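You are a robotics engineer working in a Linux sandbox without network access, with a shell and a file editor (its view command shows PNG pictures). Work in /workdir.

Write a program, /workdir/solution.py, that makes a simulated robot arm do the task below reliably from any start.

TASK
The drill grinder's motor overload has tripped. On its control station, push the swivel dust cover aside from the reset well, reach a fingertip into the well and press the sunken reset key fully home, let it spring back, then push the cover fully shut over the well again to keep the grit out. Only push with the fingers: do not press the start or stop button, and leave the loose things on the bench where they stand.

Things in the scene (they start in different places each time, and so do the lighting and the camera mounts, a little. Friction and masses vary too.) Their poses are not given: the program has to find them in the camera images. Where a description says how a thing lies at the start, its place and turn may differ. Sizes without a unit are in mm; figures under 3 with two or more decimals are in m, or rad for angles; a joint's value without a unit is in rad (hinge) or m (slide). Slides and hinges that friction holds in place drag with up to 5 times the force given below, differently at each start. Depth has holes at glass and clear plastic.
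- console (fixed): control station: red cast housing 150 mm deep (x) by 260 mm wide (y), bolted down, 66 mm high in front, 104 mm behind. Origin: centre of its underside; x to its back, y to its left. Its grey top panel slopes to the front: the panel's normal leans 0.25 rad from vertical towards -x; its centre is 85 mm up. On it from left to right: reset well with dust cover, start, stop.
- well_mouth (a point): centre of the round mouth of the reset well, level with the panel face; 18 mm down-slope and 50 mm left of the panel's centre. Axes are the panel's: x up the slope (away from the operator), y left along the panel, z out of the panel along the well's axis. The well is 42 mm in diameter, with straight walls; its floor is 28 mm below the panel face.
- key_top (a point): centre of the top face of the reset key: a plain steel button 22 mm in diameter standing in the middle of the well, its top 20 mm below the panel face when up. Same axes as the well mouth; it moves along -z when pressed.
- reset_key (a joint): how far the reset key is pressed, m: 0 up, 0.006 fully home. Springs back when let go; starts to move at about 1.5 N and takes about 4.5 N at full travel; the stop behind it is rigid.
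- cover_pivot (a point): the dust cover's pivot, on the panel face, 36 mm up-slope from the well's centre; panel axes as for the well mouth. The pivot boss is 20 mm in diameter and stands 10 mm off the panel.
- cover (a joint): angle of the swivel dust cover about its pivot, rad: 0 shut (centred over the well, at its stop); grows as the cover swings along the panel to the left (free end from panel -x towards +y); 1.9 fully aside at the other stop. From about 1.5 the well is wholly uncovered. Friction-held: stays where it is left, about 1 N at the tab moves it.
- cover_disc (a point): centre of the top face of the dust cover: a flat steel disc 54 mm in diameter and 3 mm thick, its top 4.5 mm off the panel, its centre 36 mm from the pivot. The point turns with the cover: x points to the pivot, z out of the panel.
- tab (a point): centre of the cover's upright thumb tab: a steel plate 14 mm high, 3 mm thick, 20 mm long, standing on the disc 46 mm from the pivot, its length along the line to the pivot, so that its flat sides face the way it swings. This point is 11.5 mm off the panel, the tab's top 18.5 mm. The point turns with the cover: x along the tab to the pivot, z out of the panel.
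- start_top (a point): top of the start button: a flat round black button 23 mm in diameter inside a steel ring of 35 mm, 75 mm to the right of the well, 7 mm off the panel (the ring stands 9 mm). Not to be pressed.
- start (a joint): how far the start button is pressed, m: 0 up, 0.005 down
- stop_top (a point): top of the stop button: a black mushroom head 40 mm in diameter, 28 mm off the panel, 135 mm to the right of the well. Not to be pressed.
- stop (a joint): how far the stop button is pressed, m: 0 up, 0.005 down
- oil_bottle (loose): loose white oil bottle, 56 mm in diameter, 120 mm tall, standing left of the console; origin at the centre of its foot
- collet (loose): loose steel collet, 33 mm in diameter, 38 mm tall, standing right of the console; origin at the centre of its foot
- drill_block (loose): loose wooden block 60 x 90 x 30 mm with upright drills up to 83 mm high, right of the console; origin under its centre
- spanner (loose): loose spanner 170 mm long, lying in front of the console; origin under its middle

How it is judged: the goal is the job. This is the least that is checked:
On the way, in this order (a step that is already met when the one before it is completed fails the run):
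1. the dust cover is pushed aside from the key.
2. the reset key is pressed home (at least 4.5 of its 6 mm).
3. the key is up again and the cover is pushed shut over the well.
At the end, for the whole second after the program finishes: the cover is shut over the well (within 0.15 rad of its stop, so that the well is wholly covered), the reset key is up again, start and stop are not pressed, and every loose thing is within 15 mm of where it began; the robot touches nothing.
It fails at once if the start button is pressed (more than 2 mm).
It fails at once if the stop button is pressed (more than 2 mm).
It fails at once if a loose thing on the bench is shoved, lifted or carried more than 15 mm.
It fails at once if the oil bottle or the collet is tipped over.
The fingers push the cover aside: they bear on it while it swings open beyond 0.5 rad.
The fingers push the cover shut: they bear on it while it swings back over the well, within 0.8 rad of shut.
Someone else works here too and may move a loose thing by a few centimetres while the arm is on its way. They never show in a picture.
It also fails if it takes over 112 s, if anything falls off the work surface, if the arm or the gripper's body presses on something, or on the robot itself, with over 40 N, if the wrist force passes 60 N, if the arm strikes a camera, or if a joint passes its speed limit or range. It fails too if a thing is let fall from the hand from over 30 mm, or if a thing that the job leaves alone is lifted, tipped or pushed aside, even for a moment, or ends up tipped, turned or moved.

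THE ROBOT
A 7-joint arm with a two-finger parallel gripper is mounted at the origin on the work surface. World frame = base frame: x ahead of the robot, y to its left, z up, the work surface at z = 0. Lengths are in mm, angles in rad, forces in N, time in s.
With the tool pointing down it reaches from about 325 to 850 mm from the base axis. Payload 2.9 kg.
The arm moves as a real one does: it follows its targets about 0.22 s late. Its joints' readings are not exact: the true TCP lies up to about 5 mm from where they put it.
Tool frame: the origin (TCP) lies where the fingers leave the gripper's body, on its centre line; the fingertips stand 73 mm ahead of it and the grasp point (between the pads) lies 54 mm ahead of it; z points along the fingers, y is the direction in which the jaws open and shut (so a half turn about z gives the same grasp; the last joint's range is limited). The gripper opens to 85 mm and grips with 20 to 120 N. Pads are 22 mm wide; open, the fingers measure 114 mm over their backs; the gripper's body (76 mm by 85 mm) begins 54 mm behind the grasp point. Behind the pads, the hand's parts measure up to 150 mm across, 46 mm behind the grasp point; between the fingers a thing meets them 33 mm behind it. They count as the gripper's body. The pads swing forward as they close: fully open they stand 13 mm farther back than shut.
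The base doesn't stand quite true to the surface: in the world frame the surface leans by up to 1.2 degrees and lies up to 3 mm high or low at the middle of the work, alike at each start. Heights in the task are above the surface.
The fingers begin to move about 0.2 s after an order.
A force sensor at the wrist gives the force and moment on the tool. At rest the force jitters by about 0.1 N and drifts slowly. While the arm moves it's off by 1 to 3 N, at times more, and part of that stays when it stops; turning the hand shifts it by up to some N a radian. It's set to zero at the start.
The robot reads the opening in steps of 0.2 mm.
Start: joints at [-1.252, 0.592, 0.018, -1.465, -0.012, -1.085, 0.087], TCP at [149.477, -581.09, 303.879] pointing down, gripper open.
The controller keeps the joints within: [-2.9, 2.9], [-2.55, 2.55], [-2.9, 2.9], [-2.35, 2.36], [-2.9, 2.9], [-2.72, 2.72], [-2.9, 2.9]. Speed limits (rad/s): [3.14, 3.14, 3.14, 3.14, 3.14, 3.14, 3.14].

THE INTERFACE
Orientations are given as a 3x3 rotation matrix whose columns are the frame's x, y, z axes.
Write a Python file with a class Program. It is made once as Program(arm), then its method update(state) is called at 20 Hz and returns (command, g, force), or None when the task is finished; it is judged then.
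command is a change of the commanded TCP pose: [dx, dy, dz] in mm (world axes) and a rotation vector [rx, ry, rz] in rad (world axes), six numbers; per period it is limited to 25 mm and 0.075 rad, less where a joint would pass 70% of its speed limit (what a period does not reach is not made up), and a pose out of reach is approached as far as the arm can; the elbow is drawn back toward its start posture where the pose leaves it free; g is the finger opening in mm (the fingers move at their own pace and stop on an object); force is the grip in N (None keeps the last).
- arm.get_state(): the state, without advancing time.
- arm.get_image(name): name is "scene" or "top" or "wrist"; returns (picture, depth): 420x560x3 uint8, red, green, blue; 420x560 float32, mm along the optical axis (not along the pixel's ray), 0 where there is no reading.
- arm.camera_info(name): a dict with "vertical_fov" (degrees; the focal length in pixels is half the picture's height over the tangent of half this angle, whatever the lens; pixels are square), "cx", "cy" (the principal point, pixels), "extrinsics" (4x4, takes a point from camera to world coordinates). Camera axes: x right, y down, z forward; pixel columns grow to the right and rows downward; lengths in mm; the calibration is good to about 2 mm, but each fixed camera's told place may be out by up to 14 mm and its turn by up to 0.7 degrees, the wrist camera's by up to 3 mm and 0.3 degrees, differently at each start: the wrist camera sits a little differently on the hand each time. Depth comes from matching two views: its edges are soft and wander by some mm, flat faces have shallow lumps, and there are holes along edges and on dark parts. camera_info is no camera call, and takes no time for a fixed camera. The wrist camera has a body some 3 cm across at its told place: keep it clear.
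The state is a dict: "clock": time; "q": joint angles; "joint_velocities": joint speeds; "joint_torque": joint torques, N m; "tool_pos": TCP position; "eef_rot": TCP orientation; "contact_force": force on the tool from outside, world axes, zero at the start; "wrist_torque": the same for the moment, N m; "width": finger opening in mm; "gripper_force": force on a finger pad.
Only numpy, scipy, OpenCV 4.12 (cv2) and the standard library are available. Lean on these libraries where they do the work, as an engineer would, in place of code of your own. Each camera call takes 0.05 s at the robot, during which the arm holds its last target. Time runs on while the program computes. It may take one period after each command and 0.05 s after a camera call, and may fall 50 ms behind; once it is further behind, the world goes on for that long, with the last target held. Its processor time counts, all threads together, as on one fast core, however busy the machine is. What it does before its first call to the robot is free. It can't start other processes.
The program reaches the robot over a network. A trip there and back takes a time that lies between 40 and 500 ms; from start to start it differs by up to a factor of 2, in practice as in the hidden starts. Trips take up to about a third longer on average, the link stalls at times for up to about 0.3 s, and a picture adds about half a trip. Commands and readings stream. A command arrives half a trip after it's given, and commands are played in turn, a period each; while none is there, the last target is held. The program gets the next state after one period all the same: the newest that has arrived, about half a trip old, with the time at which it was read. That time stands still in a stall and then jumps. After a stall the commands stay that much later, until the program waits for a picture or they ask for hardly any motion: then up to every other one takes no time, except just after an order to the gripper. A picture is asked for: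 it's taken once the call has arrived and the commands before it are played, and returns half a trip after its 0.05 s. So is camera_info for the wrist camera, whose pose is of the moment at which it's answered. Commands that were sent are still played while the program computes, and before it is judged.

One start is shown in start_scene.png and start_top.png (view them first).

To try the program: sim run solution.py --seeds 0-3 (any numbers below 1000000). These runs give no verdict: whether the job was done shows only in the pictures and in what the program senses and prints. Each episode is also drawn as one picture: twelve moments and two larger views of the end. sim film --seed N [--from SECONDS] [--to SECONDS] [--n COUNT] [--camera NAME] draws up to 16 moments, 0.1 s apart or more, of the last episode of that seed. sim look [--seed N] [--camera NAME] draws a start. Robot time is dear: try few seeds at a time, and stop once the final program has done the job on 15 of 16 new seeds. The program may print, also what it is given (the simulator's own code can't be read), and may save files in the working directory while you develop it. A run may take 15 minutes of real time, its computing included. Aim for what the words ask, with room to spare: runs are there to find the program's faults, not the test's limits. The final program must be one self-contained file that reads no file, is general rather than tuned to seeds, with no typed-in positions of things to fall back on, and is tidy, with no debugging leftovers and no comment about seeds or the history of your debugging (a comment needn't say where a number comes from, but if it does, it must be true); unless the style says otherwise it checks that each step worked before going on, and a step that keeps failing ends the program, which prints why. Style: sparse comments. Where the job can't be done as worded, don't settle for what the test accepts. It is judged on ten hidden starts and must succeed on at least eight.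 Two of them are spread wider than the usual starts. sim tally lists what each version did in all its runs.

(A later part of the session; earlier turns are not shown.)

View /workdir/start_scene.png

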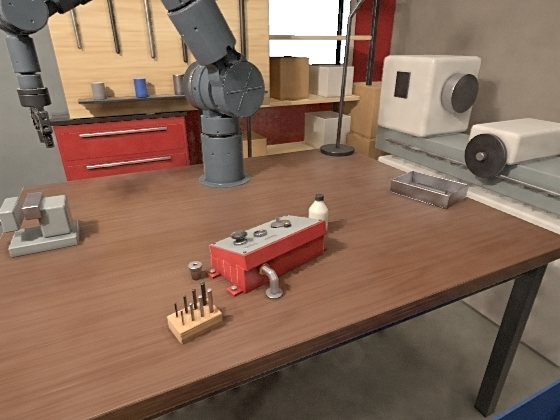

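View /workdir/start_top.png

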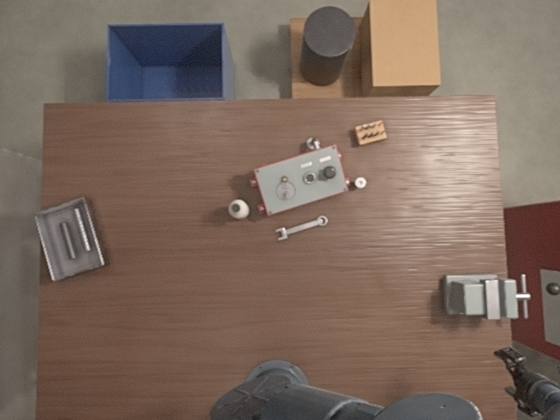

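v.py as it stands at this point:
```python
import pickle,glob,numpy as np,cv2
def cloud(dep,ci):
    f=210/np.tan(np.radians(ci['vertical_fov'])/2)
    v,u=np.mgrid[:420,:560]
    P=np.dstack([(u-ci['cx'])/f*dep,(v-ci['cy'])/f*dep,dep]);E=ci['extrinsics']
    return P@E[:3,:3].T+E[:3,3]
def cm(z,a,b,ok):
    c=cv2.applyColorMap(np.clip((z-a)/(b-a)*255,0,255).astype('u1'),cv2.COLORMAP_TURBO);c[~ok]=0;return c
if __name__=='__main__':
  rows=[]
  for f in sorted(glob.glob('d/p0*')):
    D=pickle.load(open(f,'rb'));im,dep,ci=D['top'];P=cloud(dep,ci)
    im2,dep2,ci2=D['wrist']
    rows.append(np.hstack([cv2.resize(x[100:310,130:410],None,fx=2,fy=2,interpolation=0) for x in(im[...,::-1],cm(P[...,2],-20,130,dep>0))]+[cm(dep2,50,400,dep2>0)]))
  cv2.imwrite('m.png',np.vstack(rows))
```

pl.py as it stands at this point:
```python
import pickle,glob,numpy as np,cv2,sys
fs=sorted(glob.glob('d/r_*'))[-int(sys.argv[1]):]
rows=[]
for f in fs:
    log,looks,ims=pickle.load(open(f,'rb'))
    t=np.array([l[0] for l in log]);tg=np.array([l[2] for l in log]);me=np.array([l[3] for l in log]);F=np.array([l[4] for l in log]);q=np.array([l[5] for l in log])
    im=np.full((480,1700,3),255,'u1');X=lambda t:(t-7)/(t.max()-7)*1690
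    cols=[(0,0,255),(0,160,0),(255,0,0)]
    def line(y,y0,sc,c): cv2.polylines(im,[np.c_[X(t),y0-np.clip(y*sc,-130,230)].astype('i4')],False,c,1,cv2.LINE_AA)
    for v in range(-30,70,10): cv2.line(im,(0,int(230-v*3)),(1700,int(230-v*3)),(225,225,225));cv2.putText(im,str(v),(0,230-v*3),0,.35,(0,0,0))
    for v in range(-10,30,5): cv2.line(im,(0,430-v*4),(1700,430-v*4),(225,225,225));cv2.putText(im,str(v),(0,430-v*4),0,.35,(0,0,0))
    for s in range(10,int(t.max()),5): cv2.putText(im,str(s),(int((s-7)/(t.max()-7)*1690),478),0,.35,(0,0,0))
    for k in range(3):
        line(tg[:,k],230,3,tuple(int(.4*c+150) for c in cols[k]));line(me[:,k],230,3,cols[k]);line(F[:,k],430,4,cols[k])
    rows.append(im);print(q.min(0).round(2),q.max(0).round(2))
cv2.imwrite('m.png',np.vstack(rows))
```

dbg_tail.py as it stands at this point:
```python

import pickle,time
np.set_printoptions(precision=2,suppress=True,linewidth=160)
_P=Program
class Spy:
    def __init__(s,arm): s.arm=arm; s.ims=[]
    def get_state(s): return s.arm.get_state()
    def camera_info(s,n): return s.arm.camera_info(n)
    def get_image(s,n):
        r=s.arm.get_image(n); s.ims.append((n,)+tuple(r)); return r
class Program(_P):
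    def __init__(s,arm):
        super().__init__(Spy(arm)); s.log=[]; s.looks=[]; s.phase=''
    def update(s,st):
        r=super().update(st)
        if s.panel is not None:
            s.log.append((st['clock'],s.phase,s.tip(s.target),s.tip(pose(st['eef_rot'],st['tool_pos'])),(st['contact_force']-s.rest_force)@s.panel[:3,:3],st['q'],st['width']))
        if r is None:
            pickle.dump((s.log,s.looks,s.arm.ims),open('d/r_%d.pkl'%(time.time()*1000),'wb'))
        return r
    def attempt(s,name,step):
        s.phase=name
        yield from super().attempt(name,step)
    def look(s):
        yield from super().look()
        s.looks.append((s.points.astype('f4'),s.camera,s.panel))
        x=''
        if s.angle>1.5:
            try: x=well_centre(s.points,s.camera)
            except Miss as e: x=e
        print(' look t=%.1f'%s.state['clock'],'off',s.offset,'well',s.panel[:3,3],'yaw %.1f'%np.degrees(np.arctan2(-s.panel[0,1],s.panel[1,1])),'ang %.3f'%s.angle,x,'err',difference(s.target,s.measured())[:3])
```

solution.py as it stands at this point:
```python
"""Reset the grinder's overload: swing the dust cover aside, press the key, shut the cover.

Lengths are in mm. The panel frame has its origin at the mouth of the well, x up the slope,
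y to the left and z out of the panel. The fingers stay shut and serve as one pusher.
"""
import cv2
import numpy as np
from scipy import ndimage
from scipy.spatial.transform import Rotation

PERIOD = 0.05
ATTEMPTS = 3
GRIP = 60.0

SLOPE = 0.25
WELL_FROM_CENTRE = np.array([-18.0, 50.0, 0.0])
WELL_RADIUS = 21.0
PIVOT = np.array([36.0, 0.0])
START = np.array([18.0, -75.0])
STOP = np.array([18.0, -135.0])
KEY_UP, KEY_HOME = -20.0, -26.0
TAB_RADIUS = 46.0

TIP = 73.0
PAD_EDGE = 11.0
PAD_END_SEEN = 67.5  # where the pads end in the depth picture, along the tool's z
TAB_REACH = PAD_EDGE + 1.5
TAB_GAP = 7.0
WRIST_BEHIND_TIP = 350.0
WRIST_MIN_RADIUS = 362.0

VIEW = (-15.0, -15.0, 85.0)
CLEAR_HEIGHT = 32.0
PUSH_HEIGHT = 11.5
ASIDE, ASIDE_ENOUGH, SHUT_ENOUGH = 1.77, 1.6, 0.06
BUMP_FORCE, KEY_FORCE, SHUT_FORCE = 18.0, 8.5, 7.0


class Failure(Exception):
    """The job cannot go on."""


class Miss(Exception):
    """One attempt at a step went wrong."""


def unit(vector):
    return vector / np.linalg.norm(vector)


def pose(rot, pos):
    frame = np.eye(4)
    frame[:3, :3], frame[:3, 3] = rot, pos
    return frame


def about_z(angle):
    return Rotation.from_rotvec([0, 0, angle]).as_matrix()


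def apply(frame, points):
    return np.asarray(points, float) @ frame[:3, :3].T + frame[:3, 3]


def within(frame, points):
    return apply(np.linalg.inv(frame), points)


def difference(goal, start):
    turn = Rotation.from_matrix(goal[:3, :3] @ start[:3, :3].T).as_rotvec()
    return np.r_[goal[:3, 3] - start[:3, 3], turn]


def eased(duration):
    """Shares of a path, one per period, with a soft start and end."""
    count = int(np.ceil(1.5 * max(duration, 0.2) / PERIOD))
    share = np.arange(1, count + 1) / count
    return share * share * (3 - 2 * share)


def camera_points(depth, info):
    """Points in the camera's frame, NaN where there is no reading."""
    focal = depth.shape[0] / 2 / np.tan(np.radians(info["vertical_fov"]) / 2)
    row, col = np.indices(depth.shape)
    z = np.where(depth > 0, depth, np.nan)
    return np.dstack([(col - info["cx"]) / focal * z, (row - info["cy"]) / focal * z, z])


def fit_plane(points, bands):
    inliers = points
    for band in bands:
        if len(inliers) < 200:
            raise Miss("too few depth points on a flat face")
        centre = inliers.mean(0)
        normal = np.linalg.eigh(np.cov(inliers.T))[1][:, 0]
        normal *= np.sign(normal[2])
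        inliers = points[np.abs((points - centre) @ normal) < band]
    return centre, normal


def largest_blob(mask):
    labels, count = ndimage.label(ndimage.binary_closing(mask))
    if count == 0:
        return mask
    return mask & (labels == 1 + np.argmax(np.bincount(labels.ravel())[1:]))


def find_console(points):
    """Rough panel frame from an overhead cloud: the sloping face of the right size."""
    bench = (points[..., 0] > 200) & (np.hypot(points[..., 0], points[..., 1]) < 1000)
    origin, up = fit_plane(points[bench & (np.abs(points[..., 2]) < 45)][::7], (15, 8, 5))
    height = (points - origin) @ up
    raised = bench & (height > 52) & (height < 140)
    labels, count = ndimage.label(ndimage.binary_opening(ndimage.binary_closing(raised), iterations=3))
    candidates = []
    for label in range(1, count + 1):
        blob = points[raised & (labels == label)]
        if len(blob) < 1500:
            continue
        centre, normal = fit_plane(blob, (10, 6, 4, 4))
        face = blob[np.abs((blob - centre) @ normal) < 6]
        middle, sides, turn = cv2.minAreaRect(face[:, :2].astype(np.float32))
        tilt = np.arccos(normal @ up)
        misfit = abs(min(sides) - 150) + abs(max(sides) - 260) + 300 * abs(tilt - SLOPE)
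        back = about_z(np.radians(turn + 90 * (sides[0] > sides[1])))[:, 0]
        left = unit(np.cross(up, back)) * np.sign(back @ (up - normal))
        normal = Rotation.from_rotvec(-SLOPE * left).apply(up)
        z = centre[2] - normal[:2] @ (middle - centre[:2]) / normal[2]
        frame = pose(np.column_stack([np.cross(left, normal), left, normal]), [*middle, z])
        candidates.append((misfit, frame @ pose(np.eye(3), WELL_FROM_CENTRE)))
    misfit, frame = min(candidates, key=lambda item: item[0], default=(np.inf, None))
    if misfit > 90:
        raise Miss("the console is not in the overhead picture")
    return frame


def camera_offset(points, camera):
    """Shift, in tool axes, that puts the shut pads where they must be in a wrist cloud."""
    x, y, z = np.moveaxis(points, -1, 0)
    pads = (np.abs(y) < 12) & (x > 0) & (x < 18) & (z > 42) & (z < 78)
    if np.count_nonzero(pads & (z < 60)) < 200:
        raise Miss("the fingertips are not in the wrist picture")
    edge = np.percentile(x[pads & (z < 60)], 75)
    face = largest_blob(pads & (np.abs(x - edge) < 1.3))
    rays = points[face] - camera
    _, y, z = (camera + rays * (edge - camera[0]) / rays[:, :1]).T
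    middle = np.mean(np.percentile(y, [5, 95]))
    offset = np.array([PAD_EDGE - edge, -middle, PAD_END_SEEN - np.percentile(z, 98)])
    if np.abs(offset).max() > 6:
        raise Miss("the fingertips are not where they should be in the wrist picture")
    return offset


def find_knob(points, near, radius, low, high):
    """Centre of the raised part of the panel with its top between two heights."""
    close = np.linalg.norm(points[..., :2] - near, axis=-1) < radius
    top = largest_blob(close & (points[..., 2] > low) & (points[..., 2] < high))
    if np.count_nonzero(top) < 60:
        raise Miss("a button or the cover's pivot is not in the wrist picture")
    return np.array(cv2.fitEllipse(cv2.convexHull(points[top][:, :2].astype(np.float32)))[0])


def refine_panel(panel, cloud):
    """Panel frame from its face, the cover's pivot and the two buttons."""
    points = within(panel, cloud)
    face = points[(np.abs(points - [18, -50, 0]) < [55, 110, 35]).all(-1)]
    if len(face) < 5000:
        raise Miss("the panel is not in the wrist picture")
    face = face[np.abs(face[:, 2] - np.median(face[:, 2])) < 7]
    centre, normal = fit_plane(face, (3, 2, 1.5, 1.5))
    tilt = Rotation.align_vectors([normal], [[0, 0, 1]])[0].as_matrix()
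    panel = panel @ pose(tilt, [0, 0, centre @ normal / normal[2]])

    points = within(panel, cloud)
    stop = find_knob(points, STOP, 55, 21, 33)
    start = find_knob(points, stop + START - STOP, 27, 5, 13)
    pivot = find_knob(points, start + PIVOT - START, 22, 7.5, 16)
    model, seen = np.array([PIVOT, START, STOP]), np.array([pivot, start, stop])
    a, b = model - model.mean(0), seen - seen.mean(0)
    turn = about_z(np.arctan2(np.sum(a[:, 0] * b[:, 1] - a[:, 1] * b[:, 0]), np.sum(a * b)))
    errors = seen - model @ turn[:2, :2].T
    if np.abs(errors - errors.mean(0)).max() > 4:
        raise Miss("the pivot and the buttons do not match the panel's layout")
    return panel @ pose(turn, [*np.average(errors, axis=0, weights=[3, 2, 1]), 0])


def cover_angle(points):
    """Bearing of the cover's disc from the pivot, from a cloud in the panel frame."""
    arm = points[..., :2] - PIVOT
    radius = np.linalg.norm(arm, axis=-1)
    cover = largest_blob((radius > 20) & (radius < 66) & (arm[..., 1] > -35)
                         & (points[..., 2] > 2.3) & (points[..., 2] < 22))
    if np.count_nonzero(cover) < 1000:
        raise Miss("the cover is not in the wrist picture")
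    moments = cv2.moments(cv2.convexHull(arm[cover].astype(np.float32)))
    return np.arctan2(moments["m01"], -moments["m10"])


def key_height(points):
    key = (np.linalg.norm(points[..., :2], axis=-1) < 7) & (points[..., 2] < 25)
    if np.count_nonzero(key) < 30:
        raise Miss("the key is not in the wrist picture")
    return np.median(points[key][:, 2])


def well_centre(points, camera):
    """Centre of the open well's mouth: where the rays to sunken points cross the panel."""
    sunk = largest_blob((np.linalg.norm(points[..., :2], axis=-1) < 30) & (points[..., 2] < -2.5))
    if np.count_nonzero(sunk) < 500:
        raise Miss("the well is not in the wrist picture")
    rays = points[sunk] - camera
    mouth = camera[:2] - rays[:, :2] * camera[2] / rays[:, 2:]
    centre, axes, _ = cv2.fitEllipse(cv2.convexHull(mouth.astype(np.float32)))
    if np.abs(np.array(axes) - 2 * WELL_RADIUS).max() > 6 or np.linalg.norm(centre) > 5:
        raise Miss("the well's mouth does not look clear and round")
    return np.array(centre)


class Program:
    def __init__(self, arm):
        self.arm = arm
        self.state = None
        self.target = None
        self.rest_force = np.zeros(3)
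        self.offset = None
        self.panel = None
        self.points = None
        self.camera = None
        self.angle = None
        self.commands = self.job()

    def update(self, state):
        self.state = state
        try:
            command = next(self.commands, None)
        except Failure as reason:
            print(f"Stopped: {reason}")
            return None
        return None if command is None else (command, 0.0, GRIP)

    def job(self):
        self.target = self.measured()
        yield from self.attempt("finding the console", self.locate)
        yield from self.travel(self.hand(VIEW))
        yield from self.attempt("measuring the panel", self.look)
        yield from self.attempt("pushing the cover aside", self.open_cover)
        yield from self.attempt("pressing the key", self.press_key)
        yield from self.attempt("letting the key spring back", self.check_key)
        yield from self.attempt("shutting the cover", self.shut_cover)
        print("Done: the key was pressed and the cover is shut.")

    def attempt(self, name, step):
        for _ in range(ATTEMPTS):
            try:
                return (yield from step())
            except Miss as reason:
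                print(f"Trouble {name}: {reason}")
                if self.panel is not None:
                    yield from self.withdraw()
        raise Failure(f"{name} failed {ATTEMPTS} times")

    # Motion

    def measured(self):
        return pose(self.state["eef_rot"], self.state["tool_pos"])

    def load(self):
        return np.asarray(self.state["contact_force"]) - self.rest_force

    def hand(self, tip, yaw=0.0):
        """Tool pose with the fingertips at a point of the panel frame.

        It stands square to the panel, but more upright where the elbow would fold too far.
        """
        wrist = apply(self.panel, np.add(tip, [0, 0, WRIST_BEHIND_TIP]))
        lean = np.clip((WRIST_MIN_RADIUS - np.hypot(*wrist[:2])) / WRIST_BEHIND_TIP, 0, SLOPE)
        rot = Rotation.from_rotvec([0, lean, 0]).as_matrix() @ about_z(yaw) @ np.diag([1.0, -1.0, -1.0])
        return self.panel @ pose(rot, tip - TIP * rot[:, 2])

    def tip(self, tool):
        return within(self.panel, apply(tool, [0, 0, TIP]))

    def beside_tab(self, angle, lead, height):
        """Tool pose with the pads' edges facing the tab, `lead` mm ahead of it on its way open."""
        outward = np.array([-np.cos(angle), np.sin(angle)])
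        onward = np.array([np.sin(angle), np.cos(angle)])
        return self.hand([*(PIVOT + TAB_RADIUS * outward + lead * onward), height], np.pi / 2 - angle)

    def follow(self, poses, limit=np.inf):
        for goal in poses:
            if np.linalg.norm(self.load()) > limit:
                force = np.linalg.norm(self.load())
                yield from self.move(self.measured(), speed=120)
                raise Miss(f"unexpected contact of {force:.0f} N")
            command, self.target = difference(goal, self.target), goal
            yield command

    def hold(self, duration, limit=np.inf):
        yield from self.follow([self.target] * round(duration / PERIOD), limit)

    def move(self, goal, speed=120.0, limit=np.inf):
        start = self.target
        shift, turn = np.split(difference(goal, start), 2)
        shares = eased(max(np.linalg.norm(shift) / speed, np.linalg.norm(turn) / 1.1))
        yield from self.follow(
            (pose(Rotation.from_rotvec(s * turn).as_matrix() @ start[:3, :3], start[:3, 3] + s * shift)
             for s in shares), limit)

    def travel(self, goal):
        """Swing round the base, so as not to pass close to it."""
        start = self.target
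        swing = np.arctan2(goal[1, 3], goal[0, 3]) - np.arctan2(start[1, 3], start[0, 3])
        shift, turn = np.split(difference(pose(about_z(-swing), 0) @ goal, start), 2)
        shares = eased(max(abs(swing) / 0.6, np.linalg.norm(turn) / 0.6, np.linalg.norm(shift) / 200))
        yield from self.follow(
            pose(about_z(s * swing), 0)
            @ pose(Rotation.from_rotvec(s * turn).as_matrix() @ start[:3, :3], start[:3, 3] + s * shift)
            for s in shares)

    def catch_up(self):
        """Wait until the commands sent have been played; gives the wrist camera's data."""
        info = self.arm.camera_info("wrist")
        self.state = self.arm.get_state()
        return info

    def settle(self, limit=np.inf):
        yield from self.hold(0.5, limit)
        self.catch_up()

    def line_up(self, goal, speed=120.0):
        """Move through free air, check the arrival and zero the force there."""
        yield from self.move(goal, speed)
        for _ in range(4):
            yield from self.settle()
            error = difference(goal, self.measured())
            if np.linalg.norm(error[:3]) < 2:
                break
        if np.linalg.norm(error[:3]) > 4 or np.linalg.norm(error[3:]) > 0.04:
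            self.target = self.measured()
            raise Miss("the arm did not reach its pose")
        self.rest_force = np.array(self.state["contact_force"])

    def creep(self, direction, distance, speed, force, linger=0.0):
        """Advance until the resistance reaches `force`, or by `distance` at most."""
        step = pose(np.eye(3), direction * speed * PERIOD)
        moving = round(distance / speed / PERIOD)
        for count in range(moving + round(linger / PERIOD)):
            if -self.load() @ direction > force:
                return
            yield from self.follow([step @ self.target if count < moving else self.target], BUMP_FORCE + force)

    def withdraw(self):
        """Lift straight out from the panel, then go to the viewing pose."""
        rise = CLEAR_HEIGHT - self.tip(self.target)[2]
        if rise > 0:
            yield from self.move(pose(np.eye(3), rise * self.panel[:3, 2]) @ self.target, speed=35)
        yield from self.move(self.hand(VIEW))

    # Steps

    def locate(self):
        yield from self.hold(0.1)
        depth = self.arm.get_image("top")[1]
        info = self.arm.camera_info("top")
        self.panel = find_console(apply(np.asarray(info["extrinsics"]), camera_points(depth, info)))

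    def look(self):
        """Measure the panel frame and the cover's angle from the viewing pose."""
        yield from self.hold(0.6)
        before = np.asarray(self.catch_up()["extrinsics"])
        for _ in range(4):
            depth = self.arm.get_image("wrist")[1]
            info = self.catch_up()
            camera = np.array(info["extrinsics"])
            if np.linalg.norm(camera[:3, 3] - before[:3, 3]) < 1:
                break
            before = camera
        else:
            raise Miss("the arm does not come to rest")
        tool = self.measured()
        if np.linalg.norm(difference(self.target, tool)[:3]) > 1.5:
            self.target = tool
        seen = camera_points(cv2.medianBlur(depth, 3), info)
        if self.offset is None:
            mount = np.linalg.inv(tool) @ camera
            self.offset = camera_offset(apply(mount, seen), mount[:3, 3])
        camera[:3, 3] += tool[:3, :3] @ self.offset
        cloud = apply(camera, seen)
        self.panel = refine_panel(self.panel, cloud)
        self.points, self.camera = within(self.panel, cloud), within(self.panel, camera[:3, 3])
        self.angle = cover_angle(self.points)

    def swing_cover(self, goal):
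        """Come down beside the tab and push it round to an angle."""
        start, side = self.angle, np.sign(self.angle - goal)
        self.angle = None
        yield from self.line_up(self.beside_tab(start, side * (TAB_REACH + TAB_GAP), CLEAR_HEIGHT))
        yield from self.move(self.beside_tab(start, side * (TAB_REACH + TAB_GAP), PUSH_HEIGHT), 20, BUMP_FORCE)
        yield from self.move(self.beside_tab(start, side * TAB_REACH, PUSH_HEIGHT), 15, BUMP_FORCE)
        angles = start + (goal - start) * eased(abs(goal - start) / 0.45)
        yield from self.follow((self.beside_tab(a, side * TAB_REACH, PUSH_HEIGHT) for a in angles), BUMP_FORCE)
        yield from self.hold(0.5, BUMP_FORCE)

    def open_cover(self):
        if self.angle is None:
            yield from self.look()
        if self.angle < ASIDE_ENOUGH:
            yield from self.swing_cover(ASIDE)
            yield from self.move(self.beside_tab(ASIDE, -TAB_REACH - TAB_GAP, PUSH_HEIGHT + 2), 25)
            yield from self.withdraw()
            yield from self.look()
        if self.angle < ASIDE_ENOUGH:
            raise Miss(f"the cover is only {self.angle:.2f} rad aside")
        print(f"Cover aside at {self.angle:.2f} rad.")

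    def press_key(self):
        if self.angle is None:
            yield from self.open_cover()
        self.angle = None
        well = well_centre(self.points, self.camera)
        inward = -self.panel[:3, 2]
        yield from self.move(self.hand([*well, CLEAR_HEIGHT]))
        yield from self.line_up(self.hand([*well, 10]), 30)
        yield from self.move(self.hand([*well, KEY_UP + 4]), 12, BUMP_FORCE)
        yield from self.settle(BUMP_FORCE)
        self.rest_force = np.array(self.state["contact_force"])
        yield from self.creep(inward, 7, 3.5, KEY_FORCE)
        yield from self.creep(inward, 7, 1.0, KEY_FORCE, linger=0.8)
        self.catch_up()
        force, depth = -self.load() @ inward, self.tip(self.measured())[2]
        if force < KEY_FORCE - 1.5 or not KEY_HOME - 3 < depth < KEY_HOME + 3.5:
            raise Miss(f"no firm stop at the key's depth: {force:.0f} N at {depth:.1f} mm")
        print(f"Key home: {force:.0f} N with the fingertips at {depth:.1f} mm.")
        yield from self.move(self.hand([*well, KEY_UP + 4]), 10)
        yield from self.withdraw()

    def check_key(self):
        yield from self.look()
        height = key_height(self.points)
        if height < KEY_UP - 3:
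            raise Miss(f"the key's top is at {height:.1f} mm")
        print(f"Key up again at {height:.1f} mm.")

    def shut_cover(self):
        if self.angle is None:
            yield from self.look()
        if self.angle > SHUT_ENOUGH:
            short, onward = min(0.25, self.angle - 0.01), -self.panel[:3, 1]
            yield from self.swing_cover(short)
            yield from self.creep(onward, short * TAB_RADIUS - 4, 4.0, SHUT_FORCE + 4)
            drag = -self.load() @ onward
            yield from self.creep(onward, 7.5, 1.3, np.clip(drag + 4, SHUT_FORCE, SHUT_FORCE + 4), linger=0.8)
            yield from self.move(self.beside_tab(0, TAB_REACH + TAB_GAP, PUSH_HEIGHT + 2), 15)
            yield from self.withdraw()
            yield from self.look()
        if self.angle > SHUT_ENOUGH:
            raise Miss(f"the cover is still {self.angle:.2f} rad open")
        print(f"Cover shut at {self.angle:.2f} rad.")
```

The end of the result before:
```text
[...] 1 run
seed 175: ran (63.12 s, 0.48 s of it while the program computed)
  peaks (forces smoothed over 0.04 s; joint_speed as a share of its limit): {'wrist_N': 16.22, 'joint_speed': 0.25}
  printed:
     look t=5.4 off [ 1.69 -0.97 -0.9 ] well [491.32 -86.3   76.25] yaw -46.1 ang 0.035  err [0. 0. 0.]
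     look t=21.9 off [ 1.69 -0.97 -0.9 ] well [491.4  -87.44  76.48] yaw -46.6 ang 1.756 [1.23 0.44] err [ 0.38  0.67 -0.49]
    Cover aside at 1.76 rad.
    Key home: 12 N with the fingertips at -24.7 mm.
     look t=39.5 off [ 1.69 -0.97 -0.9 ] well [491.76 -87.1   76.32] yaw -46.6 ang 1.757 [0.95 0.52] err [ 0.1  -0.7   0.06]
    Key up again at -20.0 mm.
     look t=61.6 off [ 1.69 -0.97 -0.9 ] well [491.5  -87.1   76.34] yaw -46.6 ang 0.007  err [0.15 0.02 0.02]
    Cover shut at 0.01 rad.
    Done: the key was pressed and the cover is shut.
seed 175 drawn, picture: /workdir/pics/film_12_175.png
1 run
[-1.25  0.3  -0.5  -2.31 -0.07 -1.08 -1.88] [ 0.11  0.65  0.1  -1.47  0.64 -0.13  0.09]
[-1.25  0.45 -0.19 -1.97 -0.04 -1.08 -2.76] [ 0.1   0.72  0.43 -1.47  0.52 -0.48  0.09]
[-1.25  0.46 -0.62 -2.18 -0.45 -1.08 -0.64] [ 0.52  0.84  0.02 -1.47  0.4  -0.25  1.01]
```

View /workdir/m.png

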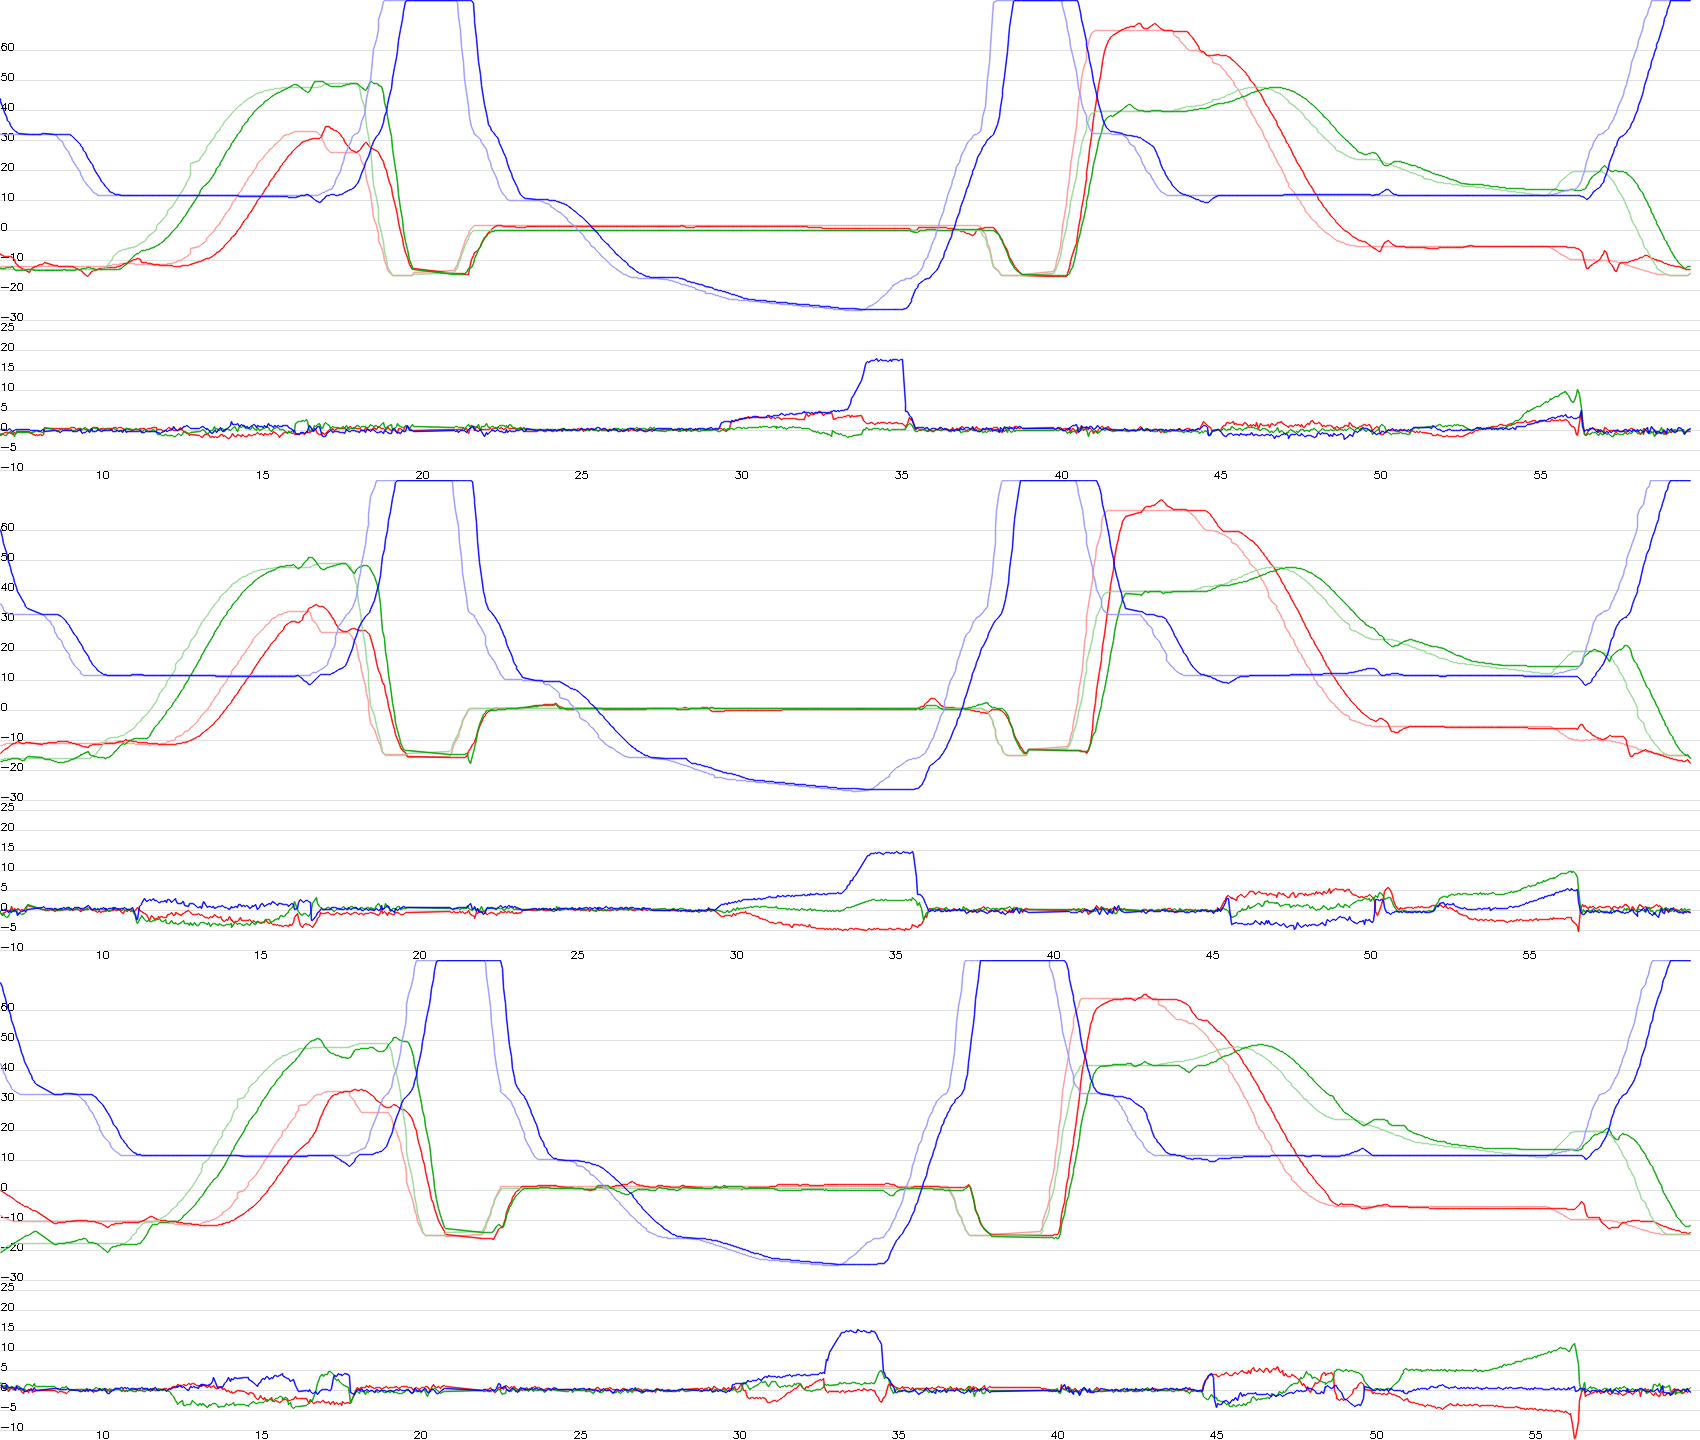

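```bash
cd /workdir; cat > a8.py <<'E'
from solution import *
from v import cm
import pickle,glob
np.set_printoptions(precision=2,suppress=True,linewidth=150)
fs=sorted(glob.glob('d/r_*'))
log,_,_=pickle.load(open(fs[-3],'rb'))
for l in log[60::40]: print('%.1f'%l[0],l[2],l[5])
log,looks,ims=pickle.load(open(fs[-2],'rb'));B=[]
for p,cam,W in looks:
    print(find_knob(p,PIVOT,22,7.5,16),find_knob(p,START,27,5,13),find_knob(p,STOP,55,21,33))
    B.append(cv2.resize(cm(np.nan_to_num(p[...,2]),-3,32,np.isfinite(p[...,2]))[90:260,190:560],None,fx=2,fy=2,interpolation=0))
cv2.imwrite('m.png',np.vstack([np.hstack(B[:2]),np.hstack(B[2:])]))
E
python3 a8.py
```

View /workdir/m.png

```text
3.4 [ -0.51 -10.91  82.99] [-0.33  0.3   0.05 -2.24  0.04 -0.37 -0.16]
7.1 [-12.15 -13.33  32.  ] [-0.37  0.4   0.1  -2.3  -0.06 -0.22 -1.27]
9.6 [-12.15 -13.33  16.52] [-0.3   0.46  0.01 -2.26  0.11 -0.2  -1.68]
11.6 [-11.61  -2.44  11.5 ] [-0.24  0.52 -0.04 -2.22  0.25 -0.18 -1.79]
13.6 [-0.91 30.16 11.5 ] [-0.08  0.56 -0.18 -2.14  0.49 -0.24 -1.46]
15.7 [28.91 47.14 11.5 ] [ 0.09  0.64 -0.34 -2.01  0.64 -0.35 -0.67]
17.6 [25.99 48.95 19.35] [ 0.08  0.63 -0.3  -2.01  0.53 -0.34 -0.28]
19.6 [-15. -15.  85.] [-0.05  0.45 -0.26 -2.1   0.34 -0.42 -0.35]
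22.8 [ 1.38 -0.14 10.51] [-0.15  0.52 -0.14 -2.14  0.37 -0.27 -0.46]
25.1 [ 1.38 -0.14 -0.07] [-0.18  0.56 -0.11 -2.15  0.38 -0.22 -0.48]
27.1 [  1.38  -0.14 -16.  ] [-0.2   0.6  -0.08 -2.15  0.39 -0.18 -0.49]
29.4 [  1.38  -0.14 -21.6 ] [-0.21  0.61 -0.07 -2.15  0.39 -0.17 -0.49]
31.3 [  1.38  -0.14 -24.6 ] [-0.22  0.62 -0.06 -2.15  0.39 -0.16 -0.49]
33.4 [  1.38  -0.14 -26.6 ] [-0.22  0.63 -0.06 -2.15  0.39 -0.15 -0.49]
35.5 [  1.38  -0.14 -15.92] [-0.22  0.62 -0.06 -2.15  0.39 -0.16 -0.48]
37.6 [ 1.38 -0.14 31.92] [-0.16  0.52 -0.13 -2.15  0.36 -0.26 -0.45]
40.5 [17.02  6.28 64.07] [-0.11  0.4  -0.23 -2.12  0.28 -0.45 -0.39]
42.7 [66.61 39.49 23.23] [ 0.02  0.57 -0.22 -1.97  0.31 -0.39 -0.03]
44.8 [58.5  42.02 11.5 ] [-0.02  0.6  -0.17 -2.    0.29 -0.33 -0.01]
46.8 [27.63 46.93 11.5 ] [-0.05  0.55 -0.09 -2.11  0.16 -0.26 -0.31]
48.8 [-2.68 27.86 11.5 ] [-0.15  0.5  -0.   -2.26 -0.   -0.15 -1.02]
50.7 [-5.48 20.89 11.5 ] [-0.17  0.51 -0.02 -2.26  0.1  -0.15 -1.45]
52.7 [-5.48 14.92 11.5 ] [-0.17  0.52 -0.06 -2.22  0.22 -0.18 -1.6 ]
54.8 [-5.48 12.32 11.5 ] [-0.16  0.53 -0.08 -2.2   0.29 -0.19 -1.67]
56.7 [-10.    19.5   24.48] [-0.15  0.53 -0.08 -2.21  0.27 -0.19 -1.82]
58.8 [-14.36 -10.53  77.73] [-0.01  0.49 -0.31 -2.11  0.46 -0.37 -1.43]
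[36.12  0.3 ] [ 17.79 -75.37] [  18.04 -135.16]
[36.1   0.01] [ 17.81 -75.07] [  18.12 -134.9 ]
[35.78 -0.55] [ 18.35 -74.58] [  17.95 -134.2 ]
[36.08  0.03] [ 17.85 -74.99] [  18.08 -135.11]
```

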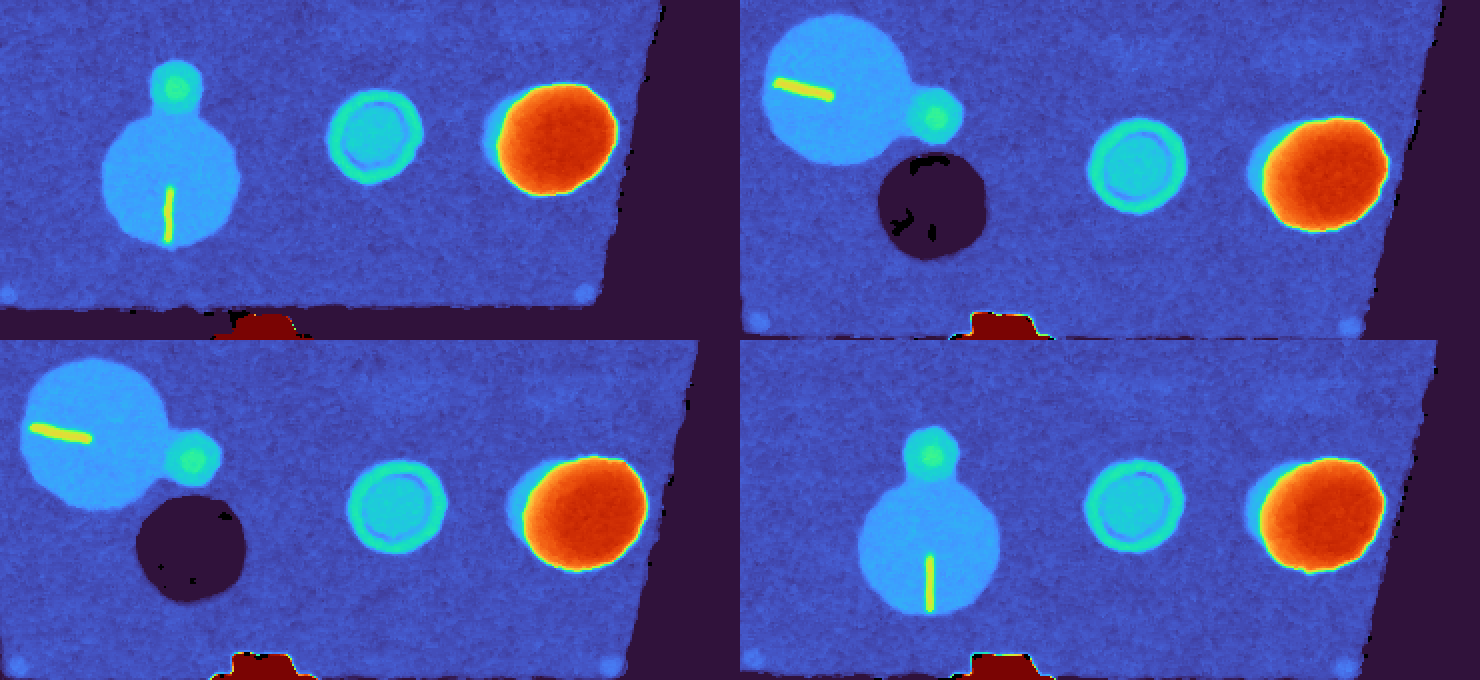

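```bash
cd /workdir; python3 - <<'E'
s=open('solution.py').read()
def rep(a,b):
    global s
    assert s.count(a)==1,a
    s=s.replace(a,b)
rep('WRIST_MIN_RADIUS = 362.0','WRIST_MIN_RADIUS = 370.0\nMAX_TWIST = 2.25  # of the hand from the arm\'s bearing: keeps the last joint in range')
rep('TAB_GAP = 7.0','TAB_GAP = 9.0')
rep('BUMP_FORCE, KEY_FORCE, SHUT_FORCE = 18.0, 8.5, 7.0','BUMP_FORCE, RIM_FORCE, KEY_FORCE, SHUT_FORCE = 18.0, 5.0, 8.5, 7.0')
rep('''        return self.hand([*(PIVOT + TAB_RADIUS * outward + lead * onward), height], np.pi / 2 - angle)
''','''        twist = np.arctan2(self.panel[1, 0], self.panel[0, 0]) - np.arctan2(self.panel[1, 3], self.panel[0, 3])
        yaw = min(np.pi / 2 - angle, MAX_TWIST - twist)
        return self.hand([*(PIVOT + TAB_RADIUS * outward + lead * onward), height], yaw)
''')
rep('''        yield from self.line_up(self.hand([*well, 10]), 30)
        yield from self.move(self.hand([*well, KEY_UP + 4]), 12, BUMP_FORCE)
''','''        yield from self.move(self.hand([*well, 12]), 40)
        yield from self.line_up(self.hand([*well, 4]), 12)
        yield from self.creep(inward, 11, 2.5, RIM_FORCE, linger=0.4)
        if -self.load() @ inward > RIM_FORCE:
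            raise Miss("the fingertips met the well's rim")
        yield from self.move(self.hand([*well, KEY_UP + 4]), 8, BUMP_FORCE)
''')
open('solution.py','w').write(s)
E
cat solution.py dbg_tail.py > dbg.py; cat >> dbg.py <<'E'
_wc=well_centre; _n=[0]
def well_centre(p,c):
    import sys
    r=_wc(p,c)
    if sys._getframe(1).f_code.co_name=='press_key':
        _n[0]+=1
        if _n[0]==1: return r+[0,-11]
    return r
E
sim run dbg.py --seeds 135; python3 pl.py 1
```

View /workdir/m.png

```text
seed 135: stopped at 30.77 s: the force at the wrist passed 60 N (30.77 s, 0.19 s of it while the program computed)
  peaks (forces smoothed over 0.04 s; joint_speed as a share of its limit): {'wrist_N': 60.09, 'joint_speed': 0.29}
  printed:
     look t=5.1 off [ 0.79  1.23 -3.6 ] well [558.25 -18.13  77.46] yaw 50.3 ang 0.069  err [0. 0. 0.]
     look t=21.0 off [ 0.79  1.23 -3.6 ] well [559.4  -17.58  77.44] yaw 49.9 ang 1.796 [0.68 0.28] err [-0.13 -0.04 -0.11]
    Cover aside at 1.80 rad.
seed 135 drawn, picture: /workdir/pics/film_13_135.png
1 run
[-1.25  0.46 -0.62 -2.18 -0.45 -1.08 -0.64] [ 0.52  0.84  0.02 -1.47  0.4  -0.25  1.01]
```

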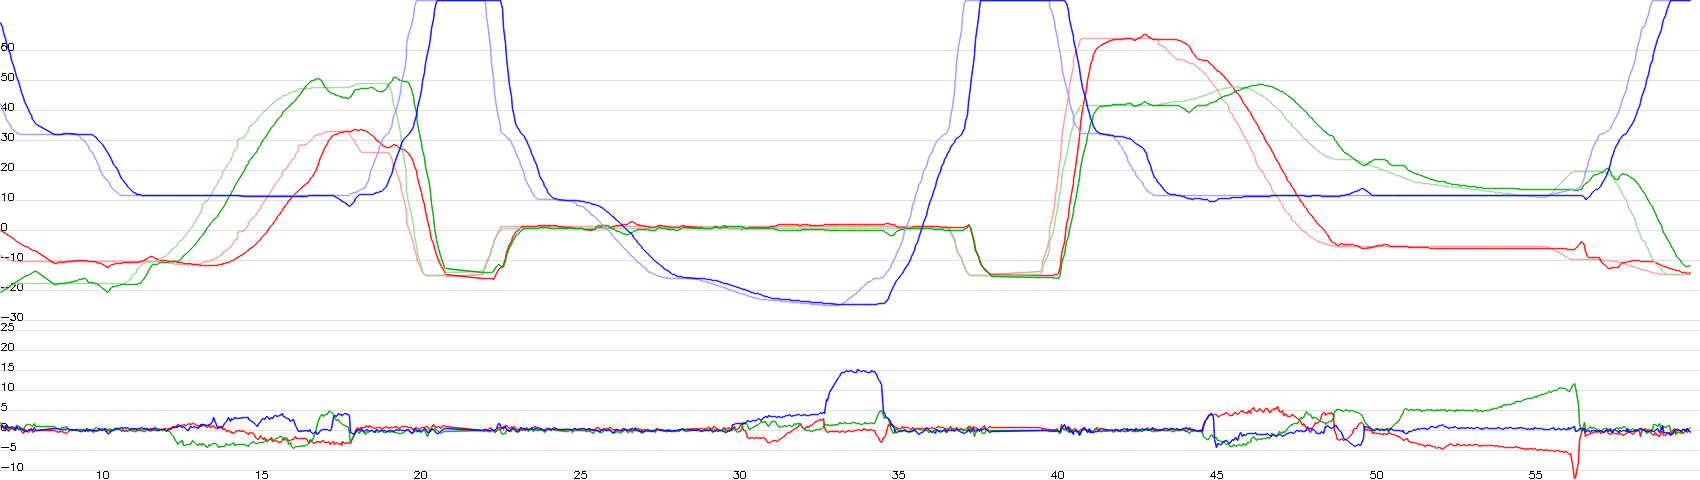

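```bash
cd /workdir; python3 - <<'E'
s=open('solution.py').read()
def rep(a,b):
    global s
    assert s.count(a)==1,a
    s=s.replace(a,b)
rep('''        yield from self.creep(inward, 11, 2.5, RIM_FORCE, linger=0.4)
''','''        yield from self.creep(inward, -KEY_UP, 2.5, RIM_FORCE, linger=0.5)
''')
rep('''        yield from self.move(self.hand([*well, KEY_UP + 4]), 8, BUMP_FORCE)
        yield from self.settle(BUMP_FORCE)
''','')
rep('self.creep(inward, 7, 3.5, KEY_FORCE)','self.creep(inward, 7, 2.5, KEY_FORCE)')
open('solution.py','w').write(s)
t=open('dbg.py').read()
open('dbg.py','w').write(s+t[t.index('\nimport pickle,time'):])
E
sim run dbg.py --seeds 135; python3 pl.py 1
```

View /workdir/m.png

```text
seed 135: ran (81.75 s, 0.6 s of it while the program computed)
  peaks (forces smoothed over 0.04 s; joint_speed as a share of its limit): {'wrist_N': 18.5, 'joint_speed': 0.29}
  printed:
     look t=5.2 off [ 0.78  1.03 -2.41] well [558.87 -16.77  76.62] yaw 49.6 ang 0.061  err [0. 0. 0.]
     look t=21.1 off [ 0.78  1.03 -2.41] well [559.61 -17.68  76.23] yaw 50.0 ang 1.814 [1.18 0.75] err [-0.13 -0.04 -0.11]
    Cover aside at 1.81 rad.
    Trouble pressing the key: the fingertips met the well's rim
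     look t=33.9 off [ 0.78  1.03 -2.41] well [559.34 -17.88  76.12] yaw 50.1 ang 1.835 [1.24 0.82] err [ 0.01  0.07 -0.37]
    Cover aside at 1.83 rad.
    Key home: 12 N with the fingertips at -25.1 mm.
     look t=57.7 off [ 0.78  1.03 -2.41] well [559.96 -16.92  76.59] yaw 49.5 ang 1.789 [0.29 0.5 ] err [ 0.07 -0.01  0.02]
    Key up again at -20.2 mm.
     look t=80.2 off [ 0.78  1.03 -2.41] well [559.18 -17.44  76.16] yaw 50.0 ang 0.006  err [ 0.06 -0.04  0.02]
    Cover shut at 0.01 rad.
    Done: the key was pressed and the cover is shut.
seed 135 drawn, picture: /workdir/pics/film_14_135.png
1 run
[-1.25  0.45 -0.2  -1.96 -0.04 -1.08 -2.58] [ 0.1   0.72  0.42 -1.47  0.51 -0.49  0.09]
```

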